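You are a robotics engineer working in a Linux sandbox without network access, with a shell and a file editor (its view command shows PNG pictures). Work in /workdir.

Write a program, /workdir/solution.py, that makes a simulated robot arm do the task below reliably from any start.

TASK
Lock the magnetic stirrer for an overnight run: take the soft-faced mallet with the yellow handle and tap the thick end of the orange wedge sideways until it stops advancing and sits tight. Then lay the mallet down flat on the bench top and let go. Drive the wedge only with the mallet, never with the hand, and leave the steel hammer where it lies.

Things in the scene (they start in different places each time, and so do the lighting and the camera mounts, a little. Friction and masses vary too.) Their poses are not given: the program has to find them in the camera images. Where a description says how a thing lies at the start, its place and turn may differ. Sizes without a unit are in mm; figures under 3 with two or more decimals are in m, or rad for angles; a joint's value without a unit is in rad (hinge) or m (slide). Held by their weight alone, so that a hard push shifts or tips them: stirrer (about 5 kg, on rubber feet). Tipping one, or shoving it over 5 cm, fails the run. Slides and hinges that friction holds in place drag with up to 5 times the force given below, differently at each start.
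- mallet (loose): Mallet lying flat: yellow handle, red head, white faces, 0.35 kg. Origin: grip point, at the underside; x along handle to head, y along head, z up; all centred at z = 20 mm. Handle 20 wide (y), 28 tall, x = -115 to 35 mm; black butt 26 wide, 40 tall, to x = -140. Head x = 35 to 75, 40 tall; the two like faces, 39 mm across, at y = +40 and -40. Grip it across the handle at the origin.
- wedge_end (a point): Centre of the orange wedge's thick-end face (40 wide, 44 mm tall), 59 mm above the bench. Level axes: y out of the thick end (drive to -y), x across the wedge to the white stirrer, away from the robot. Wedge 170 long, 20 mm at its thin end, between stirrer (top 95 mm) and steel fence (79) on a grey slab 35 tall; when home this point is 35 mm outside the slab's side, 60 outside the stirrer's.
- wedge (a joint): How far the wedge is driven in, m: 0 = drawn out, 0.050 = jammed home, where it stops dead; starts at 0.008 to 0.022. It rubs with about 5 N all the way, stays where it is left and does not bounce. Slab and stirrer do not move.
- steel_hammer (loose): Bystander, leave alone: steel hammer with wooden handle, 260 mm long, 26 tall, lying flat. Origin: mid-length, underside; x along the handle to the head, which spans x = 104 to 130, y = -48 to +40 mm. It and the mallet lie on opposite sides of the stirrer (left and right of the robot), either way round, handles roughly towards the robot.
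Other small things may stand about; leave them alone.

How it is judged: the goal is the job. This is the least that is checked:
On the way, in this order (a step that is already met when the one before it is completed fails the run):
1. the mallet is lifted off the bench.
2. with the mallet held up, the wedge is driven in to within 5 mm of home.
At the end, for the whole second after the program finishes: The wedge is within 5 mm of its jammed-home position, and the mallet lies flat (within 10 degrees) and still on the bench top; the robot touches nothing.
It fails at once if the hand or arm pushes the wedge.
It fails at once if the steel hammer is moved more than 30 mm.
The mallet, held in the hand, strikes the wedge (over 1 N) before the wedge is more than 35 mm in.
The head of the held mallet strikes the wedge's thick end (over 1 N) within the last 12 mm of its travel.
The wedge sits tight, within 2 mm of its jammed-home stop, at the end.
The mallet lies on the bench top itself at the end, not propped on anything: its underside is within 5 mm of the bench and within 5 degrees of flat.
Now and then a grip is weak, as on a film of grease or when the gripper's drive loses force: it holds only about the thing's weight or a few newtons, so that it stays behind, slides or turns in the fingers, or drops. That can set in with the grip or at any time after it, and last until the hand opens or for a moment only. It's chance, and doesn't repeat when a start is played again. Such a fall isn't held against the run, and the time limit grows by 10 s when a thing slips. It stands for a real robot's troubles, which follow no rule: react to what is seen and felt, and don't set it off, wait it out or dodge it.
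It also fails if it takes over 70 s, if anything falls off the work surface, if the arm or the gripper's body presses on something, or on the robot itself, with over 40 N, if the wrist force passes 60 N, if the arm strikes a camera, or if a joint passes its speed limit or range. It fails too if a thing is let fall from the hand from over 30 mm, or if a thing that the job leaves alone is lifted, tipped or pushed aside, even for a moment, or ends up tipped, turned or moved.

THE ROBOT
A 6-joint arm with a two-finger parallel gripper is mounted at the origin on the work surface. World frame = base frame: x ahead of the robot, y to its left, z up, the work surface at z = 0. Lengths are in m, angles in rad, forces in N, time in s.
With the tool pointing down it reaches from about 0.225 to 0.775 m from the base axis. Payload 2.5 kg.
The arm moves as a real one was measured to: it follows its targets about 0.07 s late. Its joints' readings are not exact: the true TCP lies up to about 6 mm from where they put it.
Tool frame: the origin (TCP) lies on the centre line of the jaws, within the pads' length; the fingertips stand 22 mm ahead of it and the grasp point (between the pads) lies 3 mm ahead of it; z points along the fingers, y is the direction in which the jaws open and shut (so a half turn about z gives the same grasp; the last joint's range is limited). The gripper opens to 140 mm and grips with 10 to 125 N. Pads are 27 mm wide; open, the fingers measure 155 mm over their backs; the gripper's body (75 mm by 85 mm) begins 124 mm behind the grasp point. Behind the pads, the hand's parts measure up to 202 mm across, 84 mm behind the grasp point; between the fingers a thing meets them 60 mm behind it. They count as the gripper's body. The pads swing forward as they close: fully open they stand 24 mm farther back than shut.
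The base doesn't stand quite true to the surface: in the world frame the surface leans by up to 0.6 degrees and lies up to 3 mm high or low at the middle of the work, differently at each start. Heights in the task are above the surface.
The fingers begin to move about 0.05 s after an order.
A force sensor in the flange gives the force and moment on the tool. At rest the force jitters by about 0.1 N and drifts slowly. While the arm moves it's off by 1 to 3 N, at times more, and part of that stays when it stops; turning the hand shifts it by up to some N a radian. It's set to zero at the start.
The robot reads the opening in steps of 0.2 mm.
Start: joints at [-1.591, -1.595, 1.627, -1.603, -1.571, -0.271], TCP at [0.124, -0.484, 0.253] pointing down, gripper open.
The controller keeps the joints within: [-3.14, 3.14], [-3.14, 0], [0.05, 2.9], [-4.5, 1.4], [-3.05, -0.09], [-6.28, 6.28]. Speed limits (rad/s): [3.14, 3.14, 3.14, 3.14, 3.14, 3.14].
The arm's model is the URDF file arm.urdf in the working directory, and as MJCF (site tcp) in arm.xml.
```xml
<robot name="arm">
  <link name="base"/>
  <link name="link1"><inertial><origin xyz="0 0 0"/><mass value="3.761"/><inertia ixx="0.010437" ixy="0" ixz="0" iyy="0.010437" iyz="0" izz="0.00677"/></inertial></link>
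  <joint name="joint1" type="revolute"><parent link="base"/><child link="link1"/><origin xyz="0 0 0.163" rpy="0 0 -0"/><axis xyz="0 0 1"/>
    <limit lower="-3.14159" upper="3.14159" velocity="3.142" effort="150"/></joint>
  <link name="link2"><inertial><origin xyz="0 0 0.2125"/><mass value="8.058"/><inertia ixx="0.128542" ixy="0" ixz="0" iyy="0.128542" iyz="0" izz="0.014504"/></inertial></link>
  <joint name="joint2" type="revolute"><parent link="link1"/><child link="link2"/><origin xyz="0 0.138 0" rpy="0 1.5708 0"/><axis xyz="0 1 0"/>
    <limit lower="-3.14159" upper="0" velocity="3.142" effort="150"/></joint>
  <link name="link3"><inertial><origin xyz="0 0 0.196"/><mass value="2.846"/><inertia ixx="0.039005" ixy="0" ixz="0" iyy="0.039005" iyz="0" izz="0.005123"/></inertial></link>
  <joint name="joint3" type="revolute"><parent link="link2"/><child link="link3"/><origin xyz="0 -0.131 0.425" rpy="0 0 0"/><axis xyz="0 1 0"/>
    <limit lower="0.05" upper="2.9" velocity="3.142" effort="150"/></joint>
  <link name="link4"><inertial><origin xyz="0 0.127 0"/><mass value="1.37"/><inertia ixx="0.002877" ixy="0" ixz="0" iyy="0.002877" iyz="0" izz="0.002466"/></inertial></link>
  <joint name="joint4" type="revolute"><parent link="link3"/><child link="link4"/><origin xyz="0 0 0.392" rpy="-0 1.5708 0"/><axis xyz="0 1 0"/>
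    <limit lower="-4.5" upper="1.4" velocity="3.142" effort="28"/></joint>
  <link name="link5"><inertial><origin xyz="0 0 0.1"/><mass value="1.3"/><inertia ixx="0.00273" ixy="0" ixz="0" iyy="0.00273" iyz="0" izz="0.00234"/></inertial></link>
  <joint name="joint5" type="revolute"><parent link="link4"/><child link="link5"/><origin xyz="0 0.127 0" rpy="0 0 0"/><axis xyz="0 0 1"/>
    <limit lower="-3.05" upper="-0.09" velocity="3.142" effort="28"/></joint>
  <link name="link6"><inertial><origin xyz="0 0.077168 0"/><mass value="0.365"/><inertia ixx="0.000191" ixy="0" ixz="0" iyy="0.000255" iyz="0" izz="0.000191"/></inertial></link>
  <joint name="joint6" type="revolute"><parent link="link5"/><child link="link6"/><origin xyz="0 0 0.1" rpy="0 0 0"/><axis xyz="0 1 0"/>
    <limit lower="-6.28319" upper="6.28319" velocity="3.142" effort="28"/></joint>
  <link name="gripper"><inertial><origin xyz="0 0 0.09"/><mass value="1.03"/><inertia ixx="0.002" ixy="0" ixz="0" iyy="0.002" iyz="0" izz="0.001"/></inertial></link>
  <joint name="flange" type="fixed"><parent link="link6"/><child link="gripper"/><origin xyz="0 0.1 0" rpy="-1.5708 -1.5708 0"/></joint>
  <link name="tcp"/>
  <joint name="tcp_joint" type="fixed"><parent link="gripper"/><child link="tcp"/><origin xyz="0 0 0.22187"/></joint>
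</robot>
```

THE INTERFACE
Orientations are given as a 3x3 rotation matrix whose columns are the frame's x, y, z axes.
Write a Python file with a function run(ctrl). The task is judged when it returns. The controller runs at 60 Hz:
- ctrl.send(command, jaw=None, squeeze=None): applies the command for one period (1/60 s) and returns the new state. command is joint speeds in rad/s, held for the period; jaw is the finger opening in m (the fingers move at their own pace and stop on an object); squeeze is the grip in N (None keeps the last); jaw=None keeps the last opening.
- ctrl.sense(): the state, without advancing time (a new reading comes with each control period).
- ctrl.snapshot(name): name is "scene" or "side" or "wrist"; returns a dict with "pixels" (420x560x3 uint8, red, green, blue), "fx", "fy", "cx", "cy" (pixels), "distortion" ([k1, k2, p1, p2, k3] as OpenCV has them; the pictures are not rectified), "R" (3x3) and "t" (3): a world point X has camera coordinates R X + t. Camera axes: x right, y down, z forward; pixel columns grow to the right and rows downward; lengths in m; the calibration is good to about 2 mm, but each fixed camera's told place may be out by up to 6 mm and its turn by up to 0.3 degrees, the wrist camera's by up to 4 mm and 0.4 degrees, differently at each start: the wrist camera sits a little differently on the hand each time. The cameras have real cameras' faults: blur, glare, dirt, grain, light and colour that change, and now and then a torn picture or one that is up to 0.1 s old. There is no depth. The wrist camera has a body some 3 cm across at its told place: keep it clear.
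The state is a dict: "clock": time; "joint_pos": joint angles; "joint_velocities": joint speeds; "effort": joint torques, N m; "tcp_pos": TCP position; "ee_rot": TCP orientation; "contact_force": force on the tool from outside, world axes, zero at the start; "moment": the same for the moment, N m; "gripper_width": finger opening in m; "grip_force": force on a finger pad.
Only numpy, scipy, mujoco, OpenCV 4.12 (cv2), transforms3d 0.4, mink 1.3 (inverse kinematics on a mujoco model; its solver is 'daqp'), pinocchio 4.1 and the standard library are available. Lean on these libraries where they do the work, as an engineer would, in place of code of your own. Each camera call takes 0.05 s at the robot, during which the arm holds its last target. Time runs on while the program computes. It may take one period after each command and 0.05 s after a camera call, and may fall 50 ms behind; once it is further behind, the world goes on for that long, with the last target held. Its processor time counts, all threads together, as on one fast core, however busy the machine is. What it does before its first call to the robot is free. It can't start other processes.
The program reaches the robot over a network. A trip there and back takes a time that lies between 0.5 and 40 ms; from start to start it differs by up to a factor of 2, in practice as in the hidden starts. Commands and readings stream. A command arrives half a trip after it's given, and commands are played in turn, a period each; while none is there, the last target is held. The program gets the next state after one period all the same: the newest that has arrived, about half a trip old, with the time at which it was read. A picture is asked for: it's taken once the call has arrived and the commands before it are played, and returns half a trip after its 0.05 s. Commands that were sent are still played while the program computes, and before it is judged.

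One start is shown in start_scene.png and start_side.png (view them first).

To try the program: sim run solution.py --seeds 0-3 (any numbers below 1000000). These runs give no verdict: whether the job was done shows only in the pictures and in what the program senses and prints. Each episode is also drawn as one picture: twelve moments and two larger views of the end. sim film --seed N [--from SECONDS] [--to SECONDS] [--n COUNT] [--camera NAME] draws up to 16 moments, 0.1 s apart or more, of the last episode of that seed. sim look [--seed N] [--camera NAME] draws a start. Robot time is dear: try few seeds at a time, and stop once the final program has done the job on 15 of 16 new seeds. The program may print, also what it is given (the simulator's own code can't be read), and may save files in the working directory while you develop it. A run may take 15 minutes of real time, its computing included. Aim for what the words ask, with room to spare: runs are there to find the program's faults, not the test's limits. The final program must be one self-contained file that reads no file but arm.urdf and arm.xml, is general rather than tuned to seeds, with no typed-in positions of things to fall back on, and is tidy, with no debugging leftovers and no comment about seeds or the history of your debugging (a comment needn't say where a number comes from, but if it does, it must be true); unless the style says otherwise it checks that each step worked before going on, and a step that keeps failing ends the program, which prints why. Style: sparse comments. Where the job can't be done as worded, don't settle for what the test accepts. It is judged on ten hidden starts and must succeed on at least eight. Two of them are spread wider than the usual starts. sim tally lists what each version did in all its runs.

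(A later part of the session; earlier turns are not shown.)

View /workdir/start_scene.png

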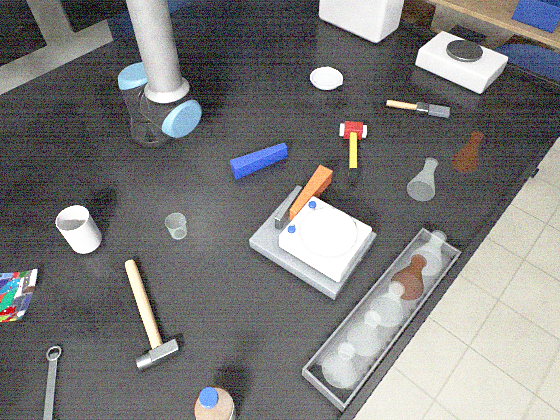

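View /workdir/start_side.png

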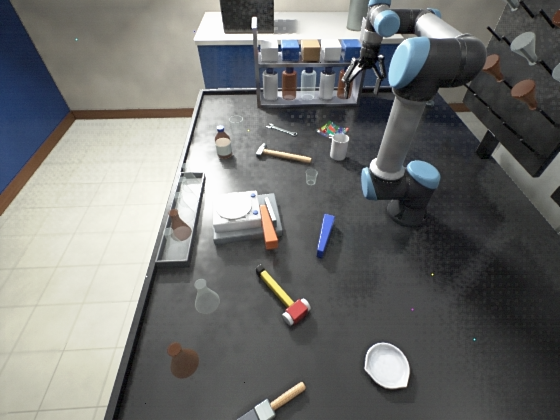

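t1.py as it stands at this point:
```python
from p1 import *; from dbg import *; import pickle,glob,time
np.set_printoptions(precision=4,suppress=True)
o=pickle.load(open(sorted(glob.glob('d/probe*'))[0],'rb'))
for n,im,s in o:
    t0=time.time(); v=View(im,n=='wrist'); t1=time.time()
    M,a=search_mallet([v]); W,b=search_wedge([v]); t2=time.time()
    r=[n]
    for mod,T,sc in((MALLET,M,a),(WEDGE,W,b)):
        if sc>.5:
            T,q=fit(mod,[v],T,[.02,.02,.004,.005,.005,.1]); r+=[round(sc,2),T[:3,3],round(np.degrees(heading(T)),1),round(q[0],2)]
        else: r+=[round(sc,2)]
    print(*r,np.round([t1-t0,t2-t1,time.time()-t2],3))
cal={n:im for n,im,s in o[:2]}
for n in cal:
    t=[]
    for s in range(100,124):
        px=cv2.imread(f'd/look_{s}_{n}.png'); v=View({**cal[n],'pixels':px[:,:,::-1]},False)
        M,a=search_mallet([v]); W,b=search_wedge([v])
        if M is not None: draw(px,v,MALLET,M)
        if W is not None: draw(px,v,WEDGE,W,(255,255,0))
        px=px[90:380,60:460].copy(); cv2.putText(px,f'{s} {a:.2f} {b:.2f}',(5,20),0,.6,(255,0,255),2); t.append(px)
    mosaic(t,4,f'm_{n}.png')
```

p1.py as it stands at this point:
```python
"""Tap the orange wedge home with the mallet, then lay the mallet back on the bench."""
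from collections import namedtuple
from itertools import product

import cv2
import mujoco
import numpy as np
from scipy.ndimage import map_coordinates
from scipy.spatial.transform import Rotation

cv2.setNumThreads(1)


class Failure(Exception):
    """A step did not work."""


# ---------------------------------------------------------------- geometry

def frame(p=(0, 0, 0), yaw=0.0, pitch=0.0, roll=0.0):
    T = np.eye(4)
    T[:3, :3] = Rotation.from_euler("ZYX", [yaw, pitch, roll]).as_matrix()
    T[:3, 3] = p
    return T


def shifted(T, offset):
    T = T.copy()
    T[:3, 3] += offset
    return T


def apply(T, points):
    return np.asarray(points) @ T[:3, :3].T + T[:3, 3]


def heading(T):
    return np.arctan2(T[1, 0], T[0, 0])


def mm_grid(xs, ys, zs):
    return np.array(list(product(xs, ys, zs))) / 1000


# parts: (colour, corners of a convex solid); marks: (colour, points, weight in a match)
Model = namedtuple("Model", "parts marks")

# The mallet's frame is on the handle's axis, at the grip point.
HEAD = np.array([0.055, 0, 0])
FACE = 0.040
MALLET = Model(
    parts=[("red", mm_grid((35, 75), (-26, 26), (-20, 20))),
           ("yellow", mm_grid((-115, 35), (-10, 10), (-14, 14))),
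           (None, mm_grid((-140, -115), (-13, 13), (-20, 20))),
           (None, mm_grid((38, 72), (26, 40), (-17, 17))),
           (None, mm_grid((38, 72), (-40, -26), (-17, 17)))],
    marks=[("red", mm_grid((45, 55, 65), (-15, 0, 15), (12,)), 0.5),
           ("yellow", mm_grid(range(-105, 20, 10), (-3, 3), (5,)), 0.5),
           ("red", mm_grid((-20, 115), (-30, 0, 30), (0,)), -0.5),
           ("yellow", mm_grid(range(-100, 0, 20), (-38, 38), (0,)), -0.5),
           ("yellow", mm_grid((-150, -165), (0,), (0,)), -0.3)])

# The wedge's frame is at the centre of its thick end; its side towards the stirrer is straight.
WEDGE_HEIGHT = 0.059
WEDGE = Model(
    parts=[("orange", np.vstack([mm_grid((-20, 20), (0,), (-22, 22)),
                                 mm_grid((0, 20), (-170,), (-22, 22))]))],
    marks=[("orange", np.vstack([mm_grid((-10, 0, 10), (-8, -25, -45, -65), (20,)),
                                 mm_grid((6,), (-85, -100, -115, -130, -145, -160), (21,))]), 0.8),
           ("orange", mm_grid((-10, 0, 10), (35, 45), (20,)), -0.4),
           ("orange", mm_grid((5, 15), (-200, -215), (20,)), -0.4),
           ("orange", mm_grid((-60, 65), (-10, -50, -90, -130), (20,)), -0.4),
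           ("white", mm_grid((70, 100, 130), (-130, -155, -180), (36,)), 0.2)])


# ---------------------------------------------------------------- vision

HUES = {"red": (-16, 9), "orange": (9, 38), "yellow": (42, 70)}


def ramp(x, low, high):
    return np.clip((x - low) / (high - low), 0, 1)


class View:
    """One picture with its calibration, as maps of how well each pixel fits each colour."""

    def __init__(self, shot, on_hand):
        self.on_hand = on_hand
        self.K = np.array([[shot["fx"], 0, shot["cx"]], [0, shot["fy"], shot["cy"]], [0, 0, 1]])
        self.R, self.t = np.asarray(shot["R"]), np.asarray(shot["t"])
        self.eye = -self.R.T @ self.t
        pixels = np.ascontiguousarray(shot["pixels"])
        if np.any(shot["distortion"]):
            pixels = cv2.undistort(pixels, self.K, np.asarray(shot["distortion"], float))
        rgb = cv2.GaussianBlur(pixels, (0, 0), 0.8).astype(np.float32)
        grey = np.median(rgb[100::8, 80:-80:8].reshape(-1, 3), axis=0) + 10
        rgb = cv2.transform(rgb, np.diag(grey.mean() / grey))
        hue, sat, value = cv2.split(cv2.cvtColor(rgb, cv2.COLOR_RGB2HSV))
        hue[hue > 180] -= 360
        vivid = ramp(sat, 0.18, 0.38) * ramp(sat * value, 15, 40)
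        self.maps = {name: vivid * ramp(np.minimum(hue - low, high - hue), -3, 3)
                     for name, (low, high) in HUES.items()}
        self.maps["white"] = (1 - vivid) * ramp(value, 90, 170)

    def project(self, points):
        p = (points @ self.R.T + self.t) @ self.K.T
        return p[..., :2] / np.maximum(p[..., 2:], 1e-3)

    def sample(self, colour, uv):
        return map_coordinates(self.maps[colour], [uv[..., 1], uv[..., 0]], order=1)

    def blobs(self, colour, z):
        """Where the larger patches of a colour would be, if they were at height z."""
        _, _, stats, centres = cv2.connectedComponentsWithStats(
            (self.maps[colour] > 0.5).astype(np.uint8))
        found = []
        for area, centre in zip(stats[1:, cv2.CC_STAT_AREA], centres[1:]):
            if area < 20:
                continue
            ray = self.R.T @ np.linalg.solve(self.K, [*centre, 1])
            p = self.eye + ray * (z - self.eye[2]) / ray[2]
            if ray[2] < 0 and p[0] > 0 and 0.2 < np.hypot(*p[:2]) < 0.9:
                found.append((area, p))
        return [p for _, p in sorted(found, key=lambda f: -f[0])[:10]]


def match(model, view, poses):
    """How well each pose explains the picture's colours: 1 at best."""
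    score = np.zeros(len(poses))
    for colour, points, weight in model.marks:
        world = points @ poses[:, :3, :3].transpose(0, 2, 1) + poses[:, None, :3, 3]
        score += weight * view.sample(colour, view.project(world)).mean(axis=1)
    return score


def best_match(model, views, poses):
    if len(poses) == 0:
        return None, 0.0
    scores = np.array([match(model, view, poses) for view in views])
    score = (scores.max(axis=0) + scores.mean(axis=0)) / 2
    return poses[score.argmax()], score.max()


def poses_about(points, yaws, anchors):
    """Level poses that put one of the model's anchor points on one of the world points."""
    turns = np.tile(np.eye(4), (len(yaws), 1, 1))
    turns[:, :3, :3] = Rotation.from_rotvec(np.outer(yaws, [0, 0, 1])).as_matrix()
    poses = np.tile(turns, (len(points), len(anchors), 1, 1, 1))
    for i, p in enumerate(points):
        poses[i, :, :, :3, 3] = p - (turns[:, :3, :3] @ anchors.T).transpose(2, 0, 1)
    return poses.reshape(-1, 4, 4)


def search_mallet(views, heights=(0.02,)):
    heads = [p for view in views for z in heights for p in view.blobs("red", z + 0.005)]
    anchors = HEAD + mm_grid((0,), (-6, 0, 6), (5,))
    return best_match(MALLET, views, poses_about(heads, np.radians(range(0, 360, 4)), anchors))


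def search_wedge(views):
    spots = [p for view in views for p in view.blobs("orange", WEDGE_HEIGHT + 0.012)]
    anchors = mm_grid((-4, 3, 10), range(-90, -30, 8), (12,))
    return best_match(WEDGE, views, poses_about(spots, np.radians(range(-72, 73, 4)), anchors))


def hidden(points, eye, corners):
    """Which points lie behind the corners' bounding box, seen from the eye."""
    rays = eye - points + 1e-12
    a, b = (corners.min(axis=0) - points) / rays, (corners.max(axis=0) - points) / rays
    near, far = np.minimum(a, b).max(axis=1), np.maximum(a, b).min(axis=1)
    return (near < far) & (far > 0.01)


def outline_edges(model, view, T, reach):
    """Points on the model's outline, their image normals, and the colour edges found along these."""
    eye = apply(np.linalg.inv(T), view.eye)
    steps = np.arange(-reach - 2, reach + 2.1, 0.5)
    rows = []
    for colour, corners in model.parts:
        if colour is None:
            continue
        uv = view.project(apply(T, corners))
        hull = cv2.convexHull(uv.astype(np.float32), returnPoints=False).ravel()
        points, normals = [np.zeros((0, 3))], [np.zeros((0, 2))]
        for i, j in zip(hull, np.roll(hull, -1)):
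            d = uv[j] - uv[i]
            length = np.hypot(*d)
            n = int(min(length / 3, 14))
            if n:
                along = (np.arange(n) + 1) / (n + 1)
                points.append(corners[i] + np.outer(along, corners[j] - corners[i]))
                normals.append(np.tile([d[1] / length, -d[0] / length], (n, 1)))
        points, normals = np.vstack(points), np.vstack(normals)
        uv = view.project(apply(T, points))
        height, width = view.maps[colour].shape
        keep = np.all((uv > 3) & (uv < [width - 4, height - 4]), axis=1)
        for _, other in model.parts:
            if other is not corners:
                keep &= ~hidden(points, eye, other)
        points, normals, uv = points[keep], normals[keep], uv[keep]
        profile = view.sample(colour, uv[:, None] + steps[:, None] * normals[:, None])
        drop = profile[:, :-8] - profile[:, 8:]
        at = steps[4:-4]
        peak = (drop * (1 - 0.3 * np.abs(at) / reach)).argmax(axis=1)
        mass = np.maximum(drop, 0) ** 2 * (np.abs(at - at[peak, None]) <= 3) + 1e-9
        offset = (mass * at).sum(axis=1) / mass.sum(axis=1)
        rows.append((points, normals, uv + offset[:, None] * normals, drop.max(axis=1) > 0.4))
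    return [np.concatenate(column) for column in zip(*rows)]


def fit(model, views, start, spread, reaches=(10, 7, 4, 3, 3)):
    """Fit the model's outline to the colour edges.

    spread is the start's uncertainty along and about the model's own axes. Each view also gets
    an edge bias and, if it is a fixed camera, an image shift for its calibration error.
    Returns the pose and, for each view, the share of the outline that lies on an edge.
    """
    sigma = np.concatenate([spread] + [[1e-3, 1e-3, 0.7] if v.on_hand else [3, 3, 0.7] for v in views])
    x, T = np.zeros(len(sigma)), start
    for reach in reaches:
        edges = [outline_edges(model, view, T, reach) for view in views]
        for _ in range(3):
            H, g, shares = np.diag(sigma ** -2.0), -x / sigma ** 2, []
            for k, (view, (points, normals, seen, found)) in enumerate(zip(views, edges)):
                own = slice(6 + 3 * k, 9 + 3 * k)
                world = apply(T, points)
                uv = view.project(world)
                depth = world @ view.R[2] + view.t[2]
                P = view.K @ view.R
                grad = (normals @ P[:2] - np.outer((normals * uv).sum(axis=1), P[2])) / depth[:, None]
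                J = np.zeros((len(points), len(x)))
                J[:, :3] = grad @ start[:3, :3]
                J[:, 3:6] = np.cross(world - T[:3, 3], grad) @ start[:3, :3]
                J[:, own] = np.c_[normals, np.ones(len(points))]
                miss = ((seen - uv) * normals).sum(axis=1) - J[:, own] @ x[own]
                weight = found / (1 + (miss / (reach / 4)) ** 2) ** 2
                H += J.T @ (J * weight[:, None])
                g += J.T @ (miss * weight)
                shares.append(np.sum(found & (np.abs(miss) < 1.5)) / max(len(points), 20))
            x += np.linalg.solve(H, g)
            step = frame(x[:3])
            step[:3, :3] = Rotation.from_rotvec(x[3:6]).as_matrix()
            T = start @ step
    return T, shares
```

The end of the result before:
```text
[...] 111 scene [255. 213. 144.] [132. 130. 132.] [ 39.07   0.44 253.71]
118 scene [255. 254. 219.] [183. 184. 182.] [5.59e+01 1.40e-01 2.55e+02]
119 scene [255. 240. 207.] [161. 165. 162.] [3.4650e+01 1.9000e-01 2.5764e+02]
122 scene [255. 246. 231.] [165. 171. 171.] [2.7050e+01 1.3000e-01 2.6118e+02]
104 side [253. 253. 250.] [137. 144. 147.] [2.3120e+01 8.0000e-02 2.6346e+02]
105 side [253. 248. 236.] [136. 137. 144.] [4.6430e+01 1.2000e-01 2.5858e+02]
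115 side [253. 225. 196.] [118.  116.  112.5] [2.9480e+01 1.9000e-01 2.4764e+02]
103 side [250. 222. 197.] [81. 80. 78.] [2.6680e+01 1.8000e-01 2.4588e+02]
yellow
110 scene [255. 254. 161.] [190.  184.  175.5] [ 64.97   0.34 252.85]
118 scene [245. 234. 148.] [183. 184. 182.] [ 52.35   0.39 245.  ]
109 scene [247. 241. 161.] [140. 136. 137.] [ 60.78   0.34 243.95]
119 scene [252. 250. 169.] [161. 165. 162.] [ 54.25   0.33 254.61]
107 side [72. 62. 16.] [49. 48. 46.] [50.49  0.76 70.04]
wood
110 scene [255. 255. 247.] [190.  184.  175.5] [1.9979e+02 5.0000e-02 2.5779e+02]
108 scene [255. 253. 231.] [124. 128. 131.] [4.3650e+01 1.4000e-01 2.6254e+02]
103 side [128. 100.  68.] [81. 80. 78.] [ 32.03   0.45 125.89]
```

```bash
cd /workdir; python - <<'E'
s=open('p1.py').read()
s=s.replace('''HUES = {"red": (-16, 9), "orange": (9, 38), "yellow": (42, 70)}


''','')
s=s.replace('''        rgb = cv2.transform(rgb''','''        clipped = ramp(rgb[..., 0], 235, 252)
        rgb = cv2.transform(rgb''')
s=s.replace('''        vivid = ramp(sat, 0.18, 0.38) * ramp(sat * value, 15, 40)
''','''        # Overexposure pales every colour and turns orange towards yellow.
        vivid = ramp(sat + 0.1 * clipped, 0.18, 0.38) * ramp(sat * value, 15, 40)
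        hues = {"red": (-16, 9), "orange": (9, 38 + 26 * clipped), "yellow": (42, 72)}
''').replace('HUES.items','hues.items')
s=s.replace('''(21,))]), 0.8)''','''(21,))]), 0.7)''').replace('(36,)), 0.2)','(36,)), 0.3)')
s=s.replace('''for p in view.blobs("orange", WEDGE_HEIGHT + 0.012)]''','''for p in view.blobs("orange", WEDGE_HEIGHT + 0.012)
             if np.hypot(*p[:2]) < REACH]''').replace('''cv2.setNumThreads(1)
''','''cv2.setNumThreads(1)

DT = 1 / 60
REACH = 0.78
''').replace('import mujoco\n','import mink\nimport mujoco\n')
open('p1.py','w').write(s)
E
python t1.py | head -4
cat > p2.py <<'E'


# ---------------------------------------------------------------- arm

DOWN = frame(roll=np.pi)


def ease(duration):
    u = np.linspace(0, 1, max(2, round(duration / DT)) + 1)[1:]
    return (1 - np.cos(np.pi * u)) / 2


class Dropped(Exception):
    """The fingers have shut on nothing."""


class Arm:
    def __init__(self, ctrl):
        self.config = mink.Configuration(mujoco.MjModel.from_xml_path("arm.xml"))
        self.task = mink.FrameTask("tcp", "site", position_cost=1.0, orientation_cost=0.3)
        self.limits = [mink.ConfigurationLimit(self.config.model)]
        self.ctrl = ctrl
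        self.state = ctrl.sense()
        self.q = np.array(self.state["joint_pos"])
        self.holding = False

    def forward(self, q):
        self.config.update(q)
        return self.config.get_transform_frame_to_world("tcp", "site").as_matrix()

    def inverse(self, T, q):
        self.config.update(q)
        self.task.set_target(mink.SE3.from_matrix(T))
        for _ in range(60):
            if np.abs(self.task.compute_error(self.config)).max() < 2e-5:
                return self.config.q
            step = mink.solve_ik(self.config, [self.task], 1.0, "daqp", 1e-6, limits=self.limits)
            self.config.integrate_inplace(step / max(1, np.abs(step).max() / 0.3), 1.0)
        raise Failure(f"the arm cannot reach {T[:3, 3].round(3)}")

    @property
    def target(self):
        return self.forward(self.q)

    @property
    def pose(self):
        T = frame(self.state["tcp_pos"])
        T[:3, :3] = self.state["ee_rot"]
        return T

    @property
    def force(self):
        return np.array(self.state["contact_force"])

    def step(self, q, **grip):
        speed = (q - self.q) / DT
        speed /= max(1, np.abs(speed).max() / 2.6)
        self.q = self.q + speed * DT
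        self.state = self.ctrl.send(speed, **grip)
        if self.holding and self.state["gripper_width"] < 0.012:
            self.holding = False
            raise Dropped

    def wait(self, duration, **grip):
        """Hold still; returns the force felt at the end."""
        forces = []
        for _ in range(max(1, round(duration / DT))):
            self.step(self.q, **grip)
            forces.append(self.force)
        return np.mean(forces[-3:], axis=0)

    def jaws(self, opening, squeeze=None):
        """Move the fingers until they come to rest; returns their opening."""
        self.wait(0.2, jaw=opening, squeeze=squeeze)
        for _ in range(25):
            before = self.state["gripper_width"]
            self.wait(0.1)
            if abs(self.state["gripper_width"] - before) < 0.0005:
                break
        return self.state["gripper_width"]

    def travel(self, T):
        """Swing to a pose in free space, with the last joint within half a turn of its middle."""
        here, seed = self.target, self.q.copy()
        swing = np.arctan2(T[1, 3], T[0, 3]) - np.arctan2(here[1, 3], here[0, 3])
        seed[0] += swing
        seed[5] += swing - (heading(T) - heading(here))
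        start, goal = self.q, self.inverse(T, seed)
        goal[5] = (goal[5] + np.pi) % (2 * np.pi) - np.pi
        span = np.max(np.abs(goal - start) / [0.9, 0.7, 0.9, 1.1, 1.1, 1.5])
        for u in ease(max(span, 0.9 * np.sqrt(span), 0.25)):
            self.step(start + u * (goal - start))

    def line(self, T, speed=0.2, stop=None, duration=None):
        """Move straight to a pose; returns False if stop() ended the move early."""
        start = self.target
        shift = T[:3, 3] - start[:3, 3]
        turn = Rotation.from_matrix(T[:3, :3] @ start[:3, :3].T).as_rotvec()
        if duration is None:
            span = max(np.linalg.norm(shift) / speed, np.linalg.norm(turn))
            duration = max(span, 0.8 * np.sqrt(span), 0.15)
        for u in ease(duration):
            here = shifted(start, u * shift)
            here[:3, :3] = Rotation.from_rotvec(u * turn).as_matrix() @ start[:3, :3]
            self.step(self.inverse(here, self.q))
            if stop and stop():
                return False
        return True

    def rise(self, z):
        here = self.target
        if z > here[2, 3] + 0.002:
            self.line(shifted(here, [0, 0, z - here[2, 3]]))

    def lower(self, z, speed, limit):
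        """Sink at an even speed to height z; stops and returns True on meeting the limit force."""
        rest, here = self.wait(0.15), self.target
        while here[2, 3] > z:
            here[2, 3] -= speed * DT
            self.step(self.inverse(here, self.q))
            if self.force[2] - rest[2] > limit:
                self.line(shifted(here, [0, 0, 0.1 * speed]), duration=0.05)
                return True
        return False

    def view(self, name):
        view = View(self.ctrl.snapshot(name), on_hand=name == "wrist")
        self.state = self.ctrl.sense()
        return view
E
cat > p3.py <<'E'

def run(ctrl):
    np.set_printoptions(precision=4,suppress=True,linewidth=200)
    arm=Arm(ctrl)
    views=[arm.view('scene'),arm.view('side')]
    arm.travel(frame((.45,0,.28))@DOWN); arm.wait(.25)
    views.append(arm.view('wrist'))
    W,b=search_wedge(views); M,a=search_mallet(views); print(a,b)
    W,q=fit(WEDGE,views[2:],W,[.02,.02,.004,.005,.005,.1]); print(W[:3,3],heading(W),q)
    print(M[:3,3],heading(M))
    for i in range(2):
        arm.travel(frame((*M[:2,3],.17),heading(M))@DOWN); arm.wait(.25)
        v=arm.view('wrist')
        M,q=fit(MALLET,[v],M,[.02,.02,.005,.005,.01,.1]); print(M[:3,3],heading(M),q)
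    G=frame(M[:3,3]+[0,0,.009],heading(M))@DOWN
    arm.wait(.1,jaw=.055)
    arm.line(shifted(G,[0,0,.012]))
    print('touch',arm.lower(G[2,3]-.02,.01,4),arm.pose[2,3],G[2,3])
    arm.line(G)
    print(arm.jaws(0,100),arm.state['grip_force'],arm.state['clock']); arm.holding=True
    def inhand():
        v=arm.view('wrist'); P=arm.pose
        T,q=fit(MALLET,[v],P@DOWN@frame((0,0,-.009)),[.01,.004,.006,.01,.15,.02])
        H=np.linalg.inv(P@DOWN)@T
        print('inhand',H[:3,3],apply(H,HEAD),Rotation.from_matrix(H[:3,:3]).as_rotvec(),q)
        return v,apply(H,HEAD)
    inhand()
    arm.rise(.2); arm.wait(.2); v,head=inhand()
    def strike(W,gap): return frame(W[:3,3],heading(W))@frame((0,FACE+gap,.006),pitch=.2)@frame(-head)@DOWN
    S=strike(W,.025); S[2,3]=.2
    arm.travel(S); arm.wait(.25); v,head=inhand()
    W,q=fit(WEDGE,[v],W,[.02,.02,.004,.005,.005,.1]); print(W[:3,3],heading(W),q)
    arm.line(strike(W,.02)); arm.wait(.25); v,head=inhand()
    W,q=fit(WEDGE,[v],W,[.02,.02,.004,.005,.005,.1]); print(W[:3,3],heading(W),q)
    S=strike(W,0); d=-frame(yaw=heading(W))[:3,1]
    arm.line(shifted(S,-.012*d)); depth=0; Wk=W; hard=0
    for k in range(30):
        rest=arm.wait(.1); peak=[0]
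        depth+=.006 if depth<.02 else .0015 if not hard else 0
        def stop():
            peak.append(-(arm.force-rest)@d); return peak[-1]>45
        arm.line(shifted(S,depth*d),duration=.25,stop=stop)
        for i in range(3): arm.wait(DT); stop()
        arm.line(shifted(S,(depth-.014)*d),duration=.25,stop=lambda:stop() and False)
        arm.wait(.15)
        v,h=inhand()
        Wk,q=fit(WEDGE,[v],Wk,[.002,.01,.002,.003,.003,.005])
        print(k,round(depth,4),'peak',round(max(peak),1),'adv',round((Wk[:3,3]-W[:3,3])@d,4),q,arm.state['clock'],arm.state['gripper_width'],arm.state['grip_force'])
        if max(peak)>32: hard+=1
        if hard>1: break
    arm.rise(.2); arm.travel(shifted(G,[0,0,.2-G[2,3]]))
    arm.line(shifted(G,[0,0,.012]))
    print('touch',arm.lower(G[2,3]-.004,.01,5),arm.pose[2,3],G[2,3])
    arm.wait(.3,squeeze=12); print(arm.force,arm.state['grip_force']); arm.holding=False
    arm.jaws(.055); arm.rise(.17); print(arm.state['clock'])
E
cat > log.py <<'E'

_run=run
def run(ctrl):
    import pickle,time,traceback
    class C:
        S=[];I=[]
        def send(s,c,**k):
            r=ctrl.send(c,**k); s.S.append((np.array(c),k,r)); return r
        def sense(s): return ctrl.sense()
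        def snapshot(s,n):
            r=ctrl.snapshot(n); s.I.append((n,r,ctrl.sense())); return r
    c=C()
    try: _run(c)
    except Exception: print(traceback.format_exc())
    pickle.dump((c.S,c.I),open(f'd/log{time.time():.2f}.pkl','wb'))
E
cat p1.py p2.py p3.py log.py > dev.py; sim run dev.py --seeds 2
```

View /workdir/m_scene.png

```text
scene 1.0 [ 0.5387 -0.3034  0.0197] -24.1 1.0 1.0 [0.5848 0.1598 0.0592] -17.1 0.68 [0.019 0.055 0.023]
side 0.0 0.99 [0.596  0.1724 0.0595] -14.0 0.84 [0.012 0.015 0.006]
wrist 1.0 [ 0.527  -0.3021  0.0193] -23.0 0.88 0.55 [ 0.3924 -0.3121  0.059 ] 66.8 0.28 [0.01  0.029 0.014]
wrist 1.0 [ 0.5339 -0.3046  0.0189] -22.2 1.0 1.0 [0.5769 0.1556 0.0577] -16.6 1.0 [0.009 0.041 0.014]
seed 2: ran (43.9 s, 0.47 s of it while the program computed)
  peaks (forces smoothed over 0.04 s; joint_speed as a share of its limit): {'wrist_N': 22.36, 'joint_speed': 0.45}
  printed:
    0.8032425981752265 0.9655060207220838
    [0.5796 0.1529 0.0591] -0.2842541592682669 [np.float64(0.9230769230769231)]
    [ 0.5407 -0.3058  0.02  ] -0.4886921905584123
    [ 0.5352 -0.3061  0.0183] -0.39323820718664326 [np.float64(0.9701492537313433)]
    [ 0.5353 -0.3073  0.0142] -0.40744125361320116 [np.float64(0.881578947368421)]
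    touch True 0.012943321259761144 0.02317531199551509
    0.015824 98.4171968251394 7.6917
    inhand [ 0.0018 -0.0031 -0.0031] [ 0.0568 -0.0034 -0.0026] [ 0.0012 -0.0103 -0.0054] [np.float64(0.42574257425742573)]
    inhand [ 0.0033 -0.003  -0.0051] [ 0.0581 -0.0034 -0.0014] [ 0.0008 -0.0677 -0.0082] [np.float64(0.5050505050505051)]
    inhand [ 0.0031 -0.0029 -0.0055] [ 0.058  -0.0033 -0.0015] [ 0.0008 -0.0718 -0.006 ] [np.float64(0.5151515151515151)]
    [0.5821 0.1548 0.056 ] -0.3053279269589682 [np.float64(0.94)]
    inhand [ 0.0025 -0.003  -0.005 ] [ 0.0575 -0.0032 -0.0022] [ 0.0014 -0.0523 -0.0044] [np.float64(0.47)]
    [0.58   0.1559 0.0543] -0.29014087224106927 [np.float64(0.5142857142857142)]
    inhand [ 0.0026 -0.003  -0.0052] [ 0.0575 -0.0033 -0.0021] [ 0.0011 -0.0567 -0.004 ] [np.float64(0.46464646464646464)]
    0 0.006 peak 12.6 adv 0.0024 [np.float64(0.7)] 12.1833 0.015824 98.23183392956707
    inhand [ 0.0023 -0.0029 -0.0049] [ 0.0573 -0.0032 -0.0024] [ 0.0016 -0.0443 -0.0053] [np.float64(0.47)]
    1 0.012 peak 14.8 adv 0.0083 [np.float64(0.6857142857142857)] 13.05 0.015824 98.57979180771508
    inhand [ 0.0023 -0.0029 -0.005 ] [ 0.0572 -0.0032 -0.0025] [ 0.0013 -0.0449 -0.0046] [np.float64(0.47)]
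    2 0.018 peak 14.6 adv 0.0143 [np.float64(0.6857142857142857)] 13.9167 0.015824 98.76324956305325
    inhand [ 0.0028 -0.0031 -0.0054] [ 0.0577 -0.0033 -0.0018] [ 0.001  -0.0657 -0.0037] [np.float64(0.45454545454545453)]
    3 0.024 peak 15.3 adv 0.0204 [np.float64(0.6857142857142857)] 14.7917 0.015824 98.86068761625211
    inhand [ 0.0033 -0.0033 -0.0059] [ 0.0581 -0.0034 -0.0012] [ 0.0005 -0.0856 -0.0018] [np.float64(0.43434343434343436)]
    4 0.0255 peak 12.8 adv 0.0221 [np.float64(0.6714285714285714)] 15.6583 0.015824 98.85967826878186
    inhand [ 0.0026 -0.0031 -0.0053] [ 0.0575 -0.0032 -0.0022] [ 0.0009 -0.0562 -0.0031] [np.float64(0.4444444444444444)]
    5 0.027 peak 12.5 adv 0.0237 [np.float64(0.6857142857142857)] 16.525 0.015824 98.85965144538204
    inhand [ 0.0032 -0.0032 -0.0057] [ 0.058  -0.0034 -0.0013] [ 0.0006 -0.0805 -0.0033] [np.float64(0.43434343434343436)]
    6 0.0285 peak 12.0 adv 0.0252 [np.float64(0.6714285714285714)] 17.3917 0.015824 98.86021712736692
    inhand [ 0.0025 -0.003  -0.0052] [ 0.0574 -0.0032 -0.0024] [ 0.001  -0.0508 -0.0034] [np.float64(0.45454545454545453)]
    7 0.03 peak 12.6 adv 0.0267 [np.float64(0.6857142857142857)] 18.2583 0.015824 98.8595714654366
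    inhand [ 0.0028 -0.003  -0.0052] [ 0.0577 -0.0033 -0.0018] [ 0.001  -0.0628 -0.0038] [np.float64(0.45454545454545453)]
    8 0.0315 peak 12.3 adv 0.0282 [np.float64(0.6571428571428571)] 19.1333 0.015824 98.85956598314806
    inhand [ 0.0029 -0.0031 -0.0053] [ 0.0578 -0.0033 -0.0015] [ 0.0009 -0.0693 -0.0035] [np.float64(0.46464646464646464)]
    9 0.033 peak 12.4 adv 0.0296 [np.float64(0.6714285714285714)] 20.0 0.015824 98.85926976057817
    inhand [ 0.0024 -0.0029 -0.0049] [ 0.0573 -0.0032 -0.0023] [ 0.0018 -0.047  -0.0056] [np.float64(0.47)]
    10 0.0345 peak 12.5 adv 0.031 [np.float64(0.6857142857142857)] 20.8667 0.015824 98.86000228434568
    inhand [ 0.0027 -0.003  -0.0051] [ 0.0576 -0.0033 -0.002 ] [ 0.0011 -0.0578 -0.0046] [np.float64(0.47474747474747475)]
    11 0.036 peak 13.2 adv 0.0325 [np.float64(0.6428571428571429)] 21.7333 0.015824 98.8599156573764
    inhand [ 0.0028 -0.0031 -0.0053] [ 0.0577 -0.0033 -0.0017] [ 0.001  -0.0658 -0.004 ] [np.float64(0.47474747474747475)]
    12 0.0375 peak 15.5 adv 0.0337 [np.float64(0.6142857142857143)] 22.6 0.015824 98.93802552687703
    inhand [ 0.0031 -0.0031 -0.0055] [ 0.0579 -0.0033 -0.0013] [ 0.0007 -0.076  -0.0035] [np.float64(0.43434343434343436)]
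    13 0.039 peak 22.4 adv 0.0339 [np.float64(0.6142857142857143)] 23.475 0.015824 99.25007167796139
    inhand [ 0.0029 -0.003  -0.0052] [ 0.0577 -0.0033 -0.0016] [ 0.0011 -0.0652 -0.0045] [np.float64(0.46464646464646464)]
    14 0.0405 peak 25.0 adv 0.0356 [np.float64(0.6714285714285714)] 24.3417 0.015824 99.49309773233836
    inhand [ 0.0029 -0.0031 -0.0054] [ 0.0578 -0.0033 -0.0015] [ 0.0009 -0.0703 -0.0037] [np.float64(0.46464646464646464)]
    15 0.042 peak 23.7 adv 0.0368 [np.float64(0.6428571428571429)] 25.2083 0.015824 99.6087376937794
    inhand [ 0.0029 -0.0031 -0.0054] [ 0.0577 -0.0033 -0.0017] [ 0.0009 -0.0669 -0.004 ] [np.float64(0.45454545454545453)]
    16 0.0435 peak 23.9 adv 0.0381 [np.float64(0.6285714285714286)] 26.075 0.015824 99.66725172183942
    inhand [ 0.0029 -0.0031 -0.0054] [ 0.0577 -0.0033 -0.0018] [ 0.0009 -0.066  -0.0032] [np.float64(0.45454545454545453)]
    17 0.045 peak 24.4 adv 0.0398 [np.float64(0.6571428571428571)] 26.9417 0.015824 99.69733531353995
    inhand [ 0.0029 -0.003  -0.0055] [ 0.0577 -0.0033 -0.0017] [ 0.0009 -0.068  -0.0039] [np.float64(0.4444444444444444)]
    18 0.0465 peak 25.2 adv 0.0413 [np.float64(0.6285714285714286)] 27.8167 0.015824 99.70914074612665
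    inhand [ 0.0033 -0.0032 -0.0058] [ 0.0581 -0.0033 -0.0011] [ 0.0005 -0.0854 -0.0021] [np.float64(0.43564356435643564)]
    19 0.048 peak 24.5 adv 0.0426 [np.float64(0.6142857142857143)] 28.6833 0.015824 99.71016957759275
    inhand [ 0.0029 -0.0031 -0.0054] [ 0.0578 -0.0033 -0.0016] [ 0.001  -0.0689 -0.0041] [np.float64(0.47474747474747475)]
    20 0.0495 peak 25.1 adv 0.0442 [np.float64(0.6857142857142857)] 29.55 0.015824 99.71034988368046
    inhand [ 0.0028 -0.003  -0.0053] [ 0.0577 -0.0032 -0.0019] [ 0.0011 -0.0628 -0.0042] [np.float64(0.46464646464646464)]
    21 0.051 peak 25.5 adv 0.0456 [np.float64(0.6714285714285714)] 30.4167 0.015824 99.7105361247668
    inhand [ 0.0033 -0.0032 -0.0058] [ 0.0581 -0.0034 -0.0011] [ 0.0005 -0.0871 -0.0023] [np.float64(0.4158415841584158)]
    22 0.0525 peak 25.6 adv 0.047 [np.float64(0.6571428571428571)] 31.2833 0.015824 99.71058286959305
    inhand [ 0.0034 -0.0033 -0.0058] [ 0.0582 -0.0034 -0.0009] [ 0.0006 -0.0892 -0.0021] [np.float64(0.43564356435643564)]
    23 0.054 peak 25.6 adv 0.0488 [np.float64(0.5571428571428572)] 32.1583 0.015824 99.71081714596949
    inhand [ 0.0034 -0.0033 -0.006 ] [ 0.0582 -0.0034 -0.0009] [ 0.0005 -0.0926 -0.0017] [np.float64(0.43564356435643564)]
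    24 0.0555 peak 25.4 adv 0.0499 [np.float64(0.6)] 33.025 0.015824 99.7109267275664
    inhand [ 0.0026 -0.0029 -0.0052] [ 0.0575 -0.0032 -0.0022] [ 0.0012 -0.0541 -0.005 ] [np.float64(0.47474747474747475)]
    25 0.057 peak 26.0 adv 0.0515 [np.float64(0.6142857142857143)] 33.8917 0.015824 99.71129096360528
    inhand [ 0.0035 -0.0033 -0.0059] [ 0.0582 -0.0034 -0.0009] [ 0.0005 -0.0923 -0.0018] [np.float64(0.42574257425742573)]
    26 0.0585 peak 26.1 adv 0.0531 [np.float64(0.6)] 34.7583 0.015824 99.71078016213141
    inhand [ 0.0026 -0.0029 -0.0051] [ 0.0575 -0.0032 -0.0022] [ 0.0015 -0.0526 -0.0053] [np.float64(0.48)]
    27 0.06 peak 25.5 adv 0.0547 [np.float64(0.6571428571428571)] 35.625 0.015824 99.7114950332616
    inhand [ 0.0029 -0.0031 -0.0054] [ 0.0577 -0.0033 -0.0018] [ 0.001  -0.0665 -0.0035] [np.float64(0.4444444444444444)]
    28 0.0615 peak 26.4 adv 0.056 [np.float64(0.6285714285714286)] 36.5 0.015824 99.71058809343958
    inhand [ 0.0029 -0.0031 -0.0054] [ 0.0578 -0.0033 -0.0017] [ 0.0009 -0.067  -0.0036] [np.float64(0.43434343434343436)]
    29 0.063 peak 26.3 adv 0.0575 [np.float64(0.6428571428571429)] 37.3667 0.015824 99.71087458645343
    touch True 0.02390682816594053 0.02317531199551509
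    [ 0.2358  0.8669 -2.242 ] 89.96162475362098
    42.4833
seed 2 drawn, picture: /workdir/pics/film_2_2.png
1 run
```

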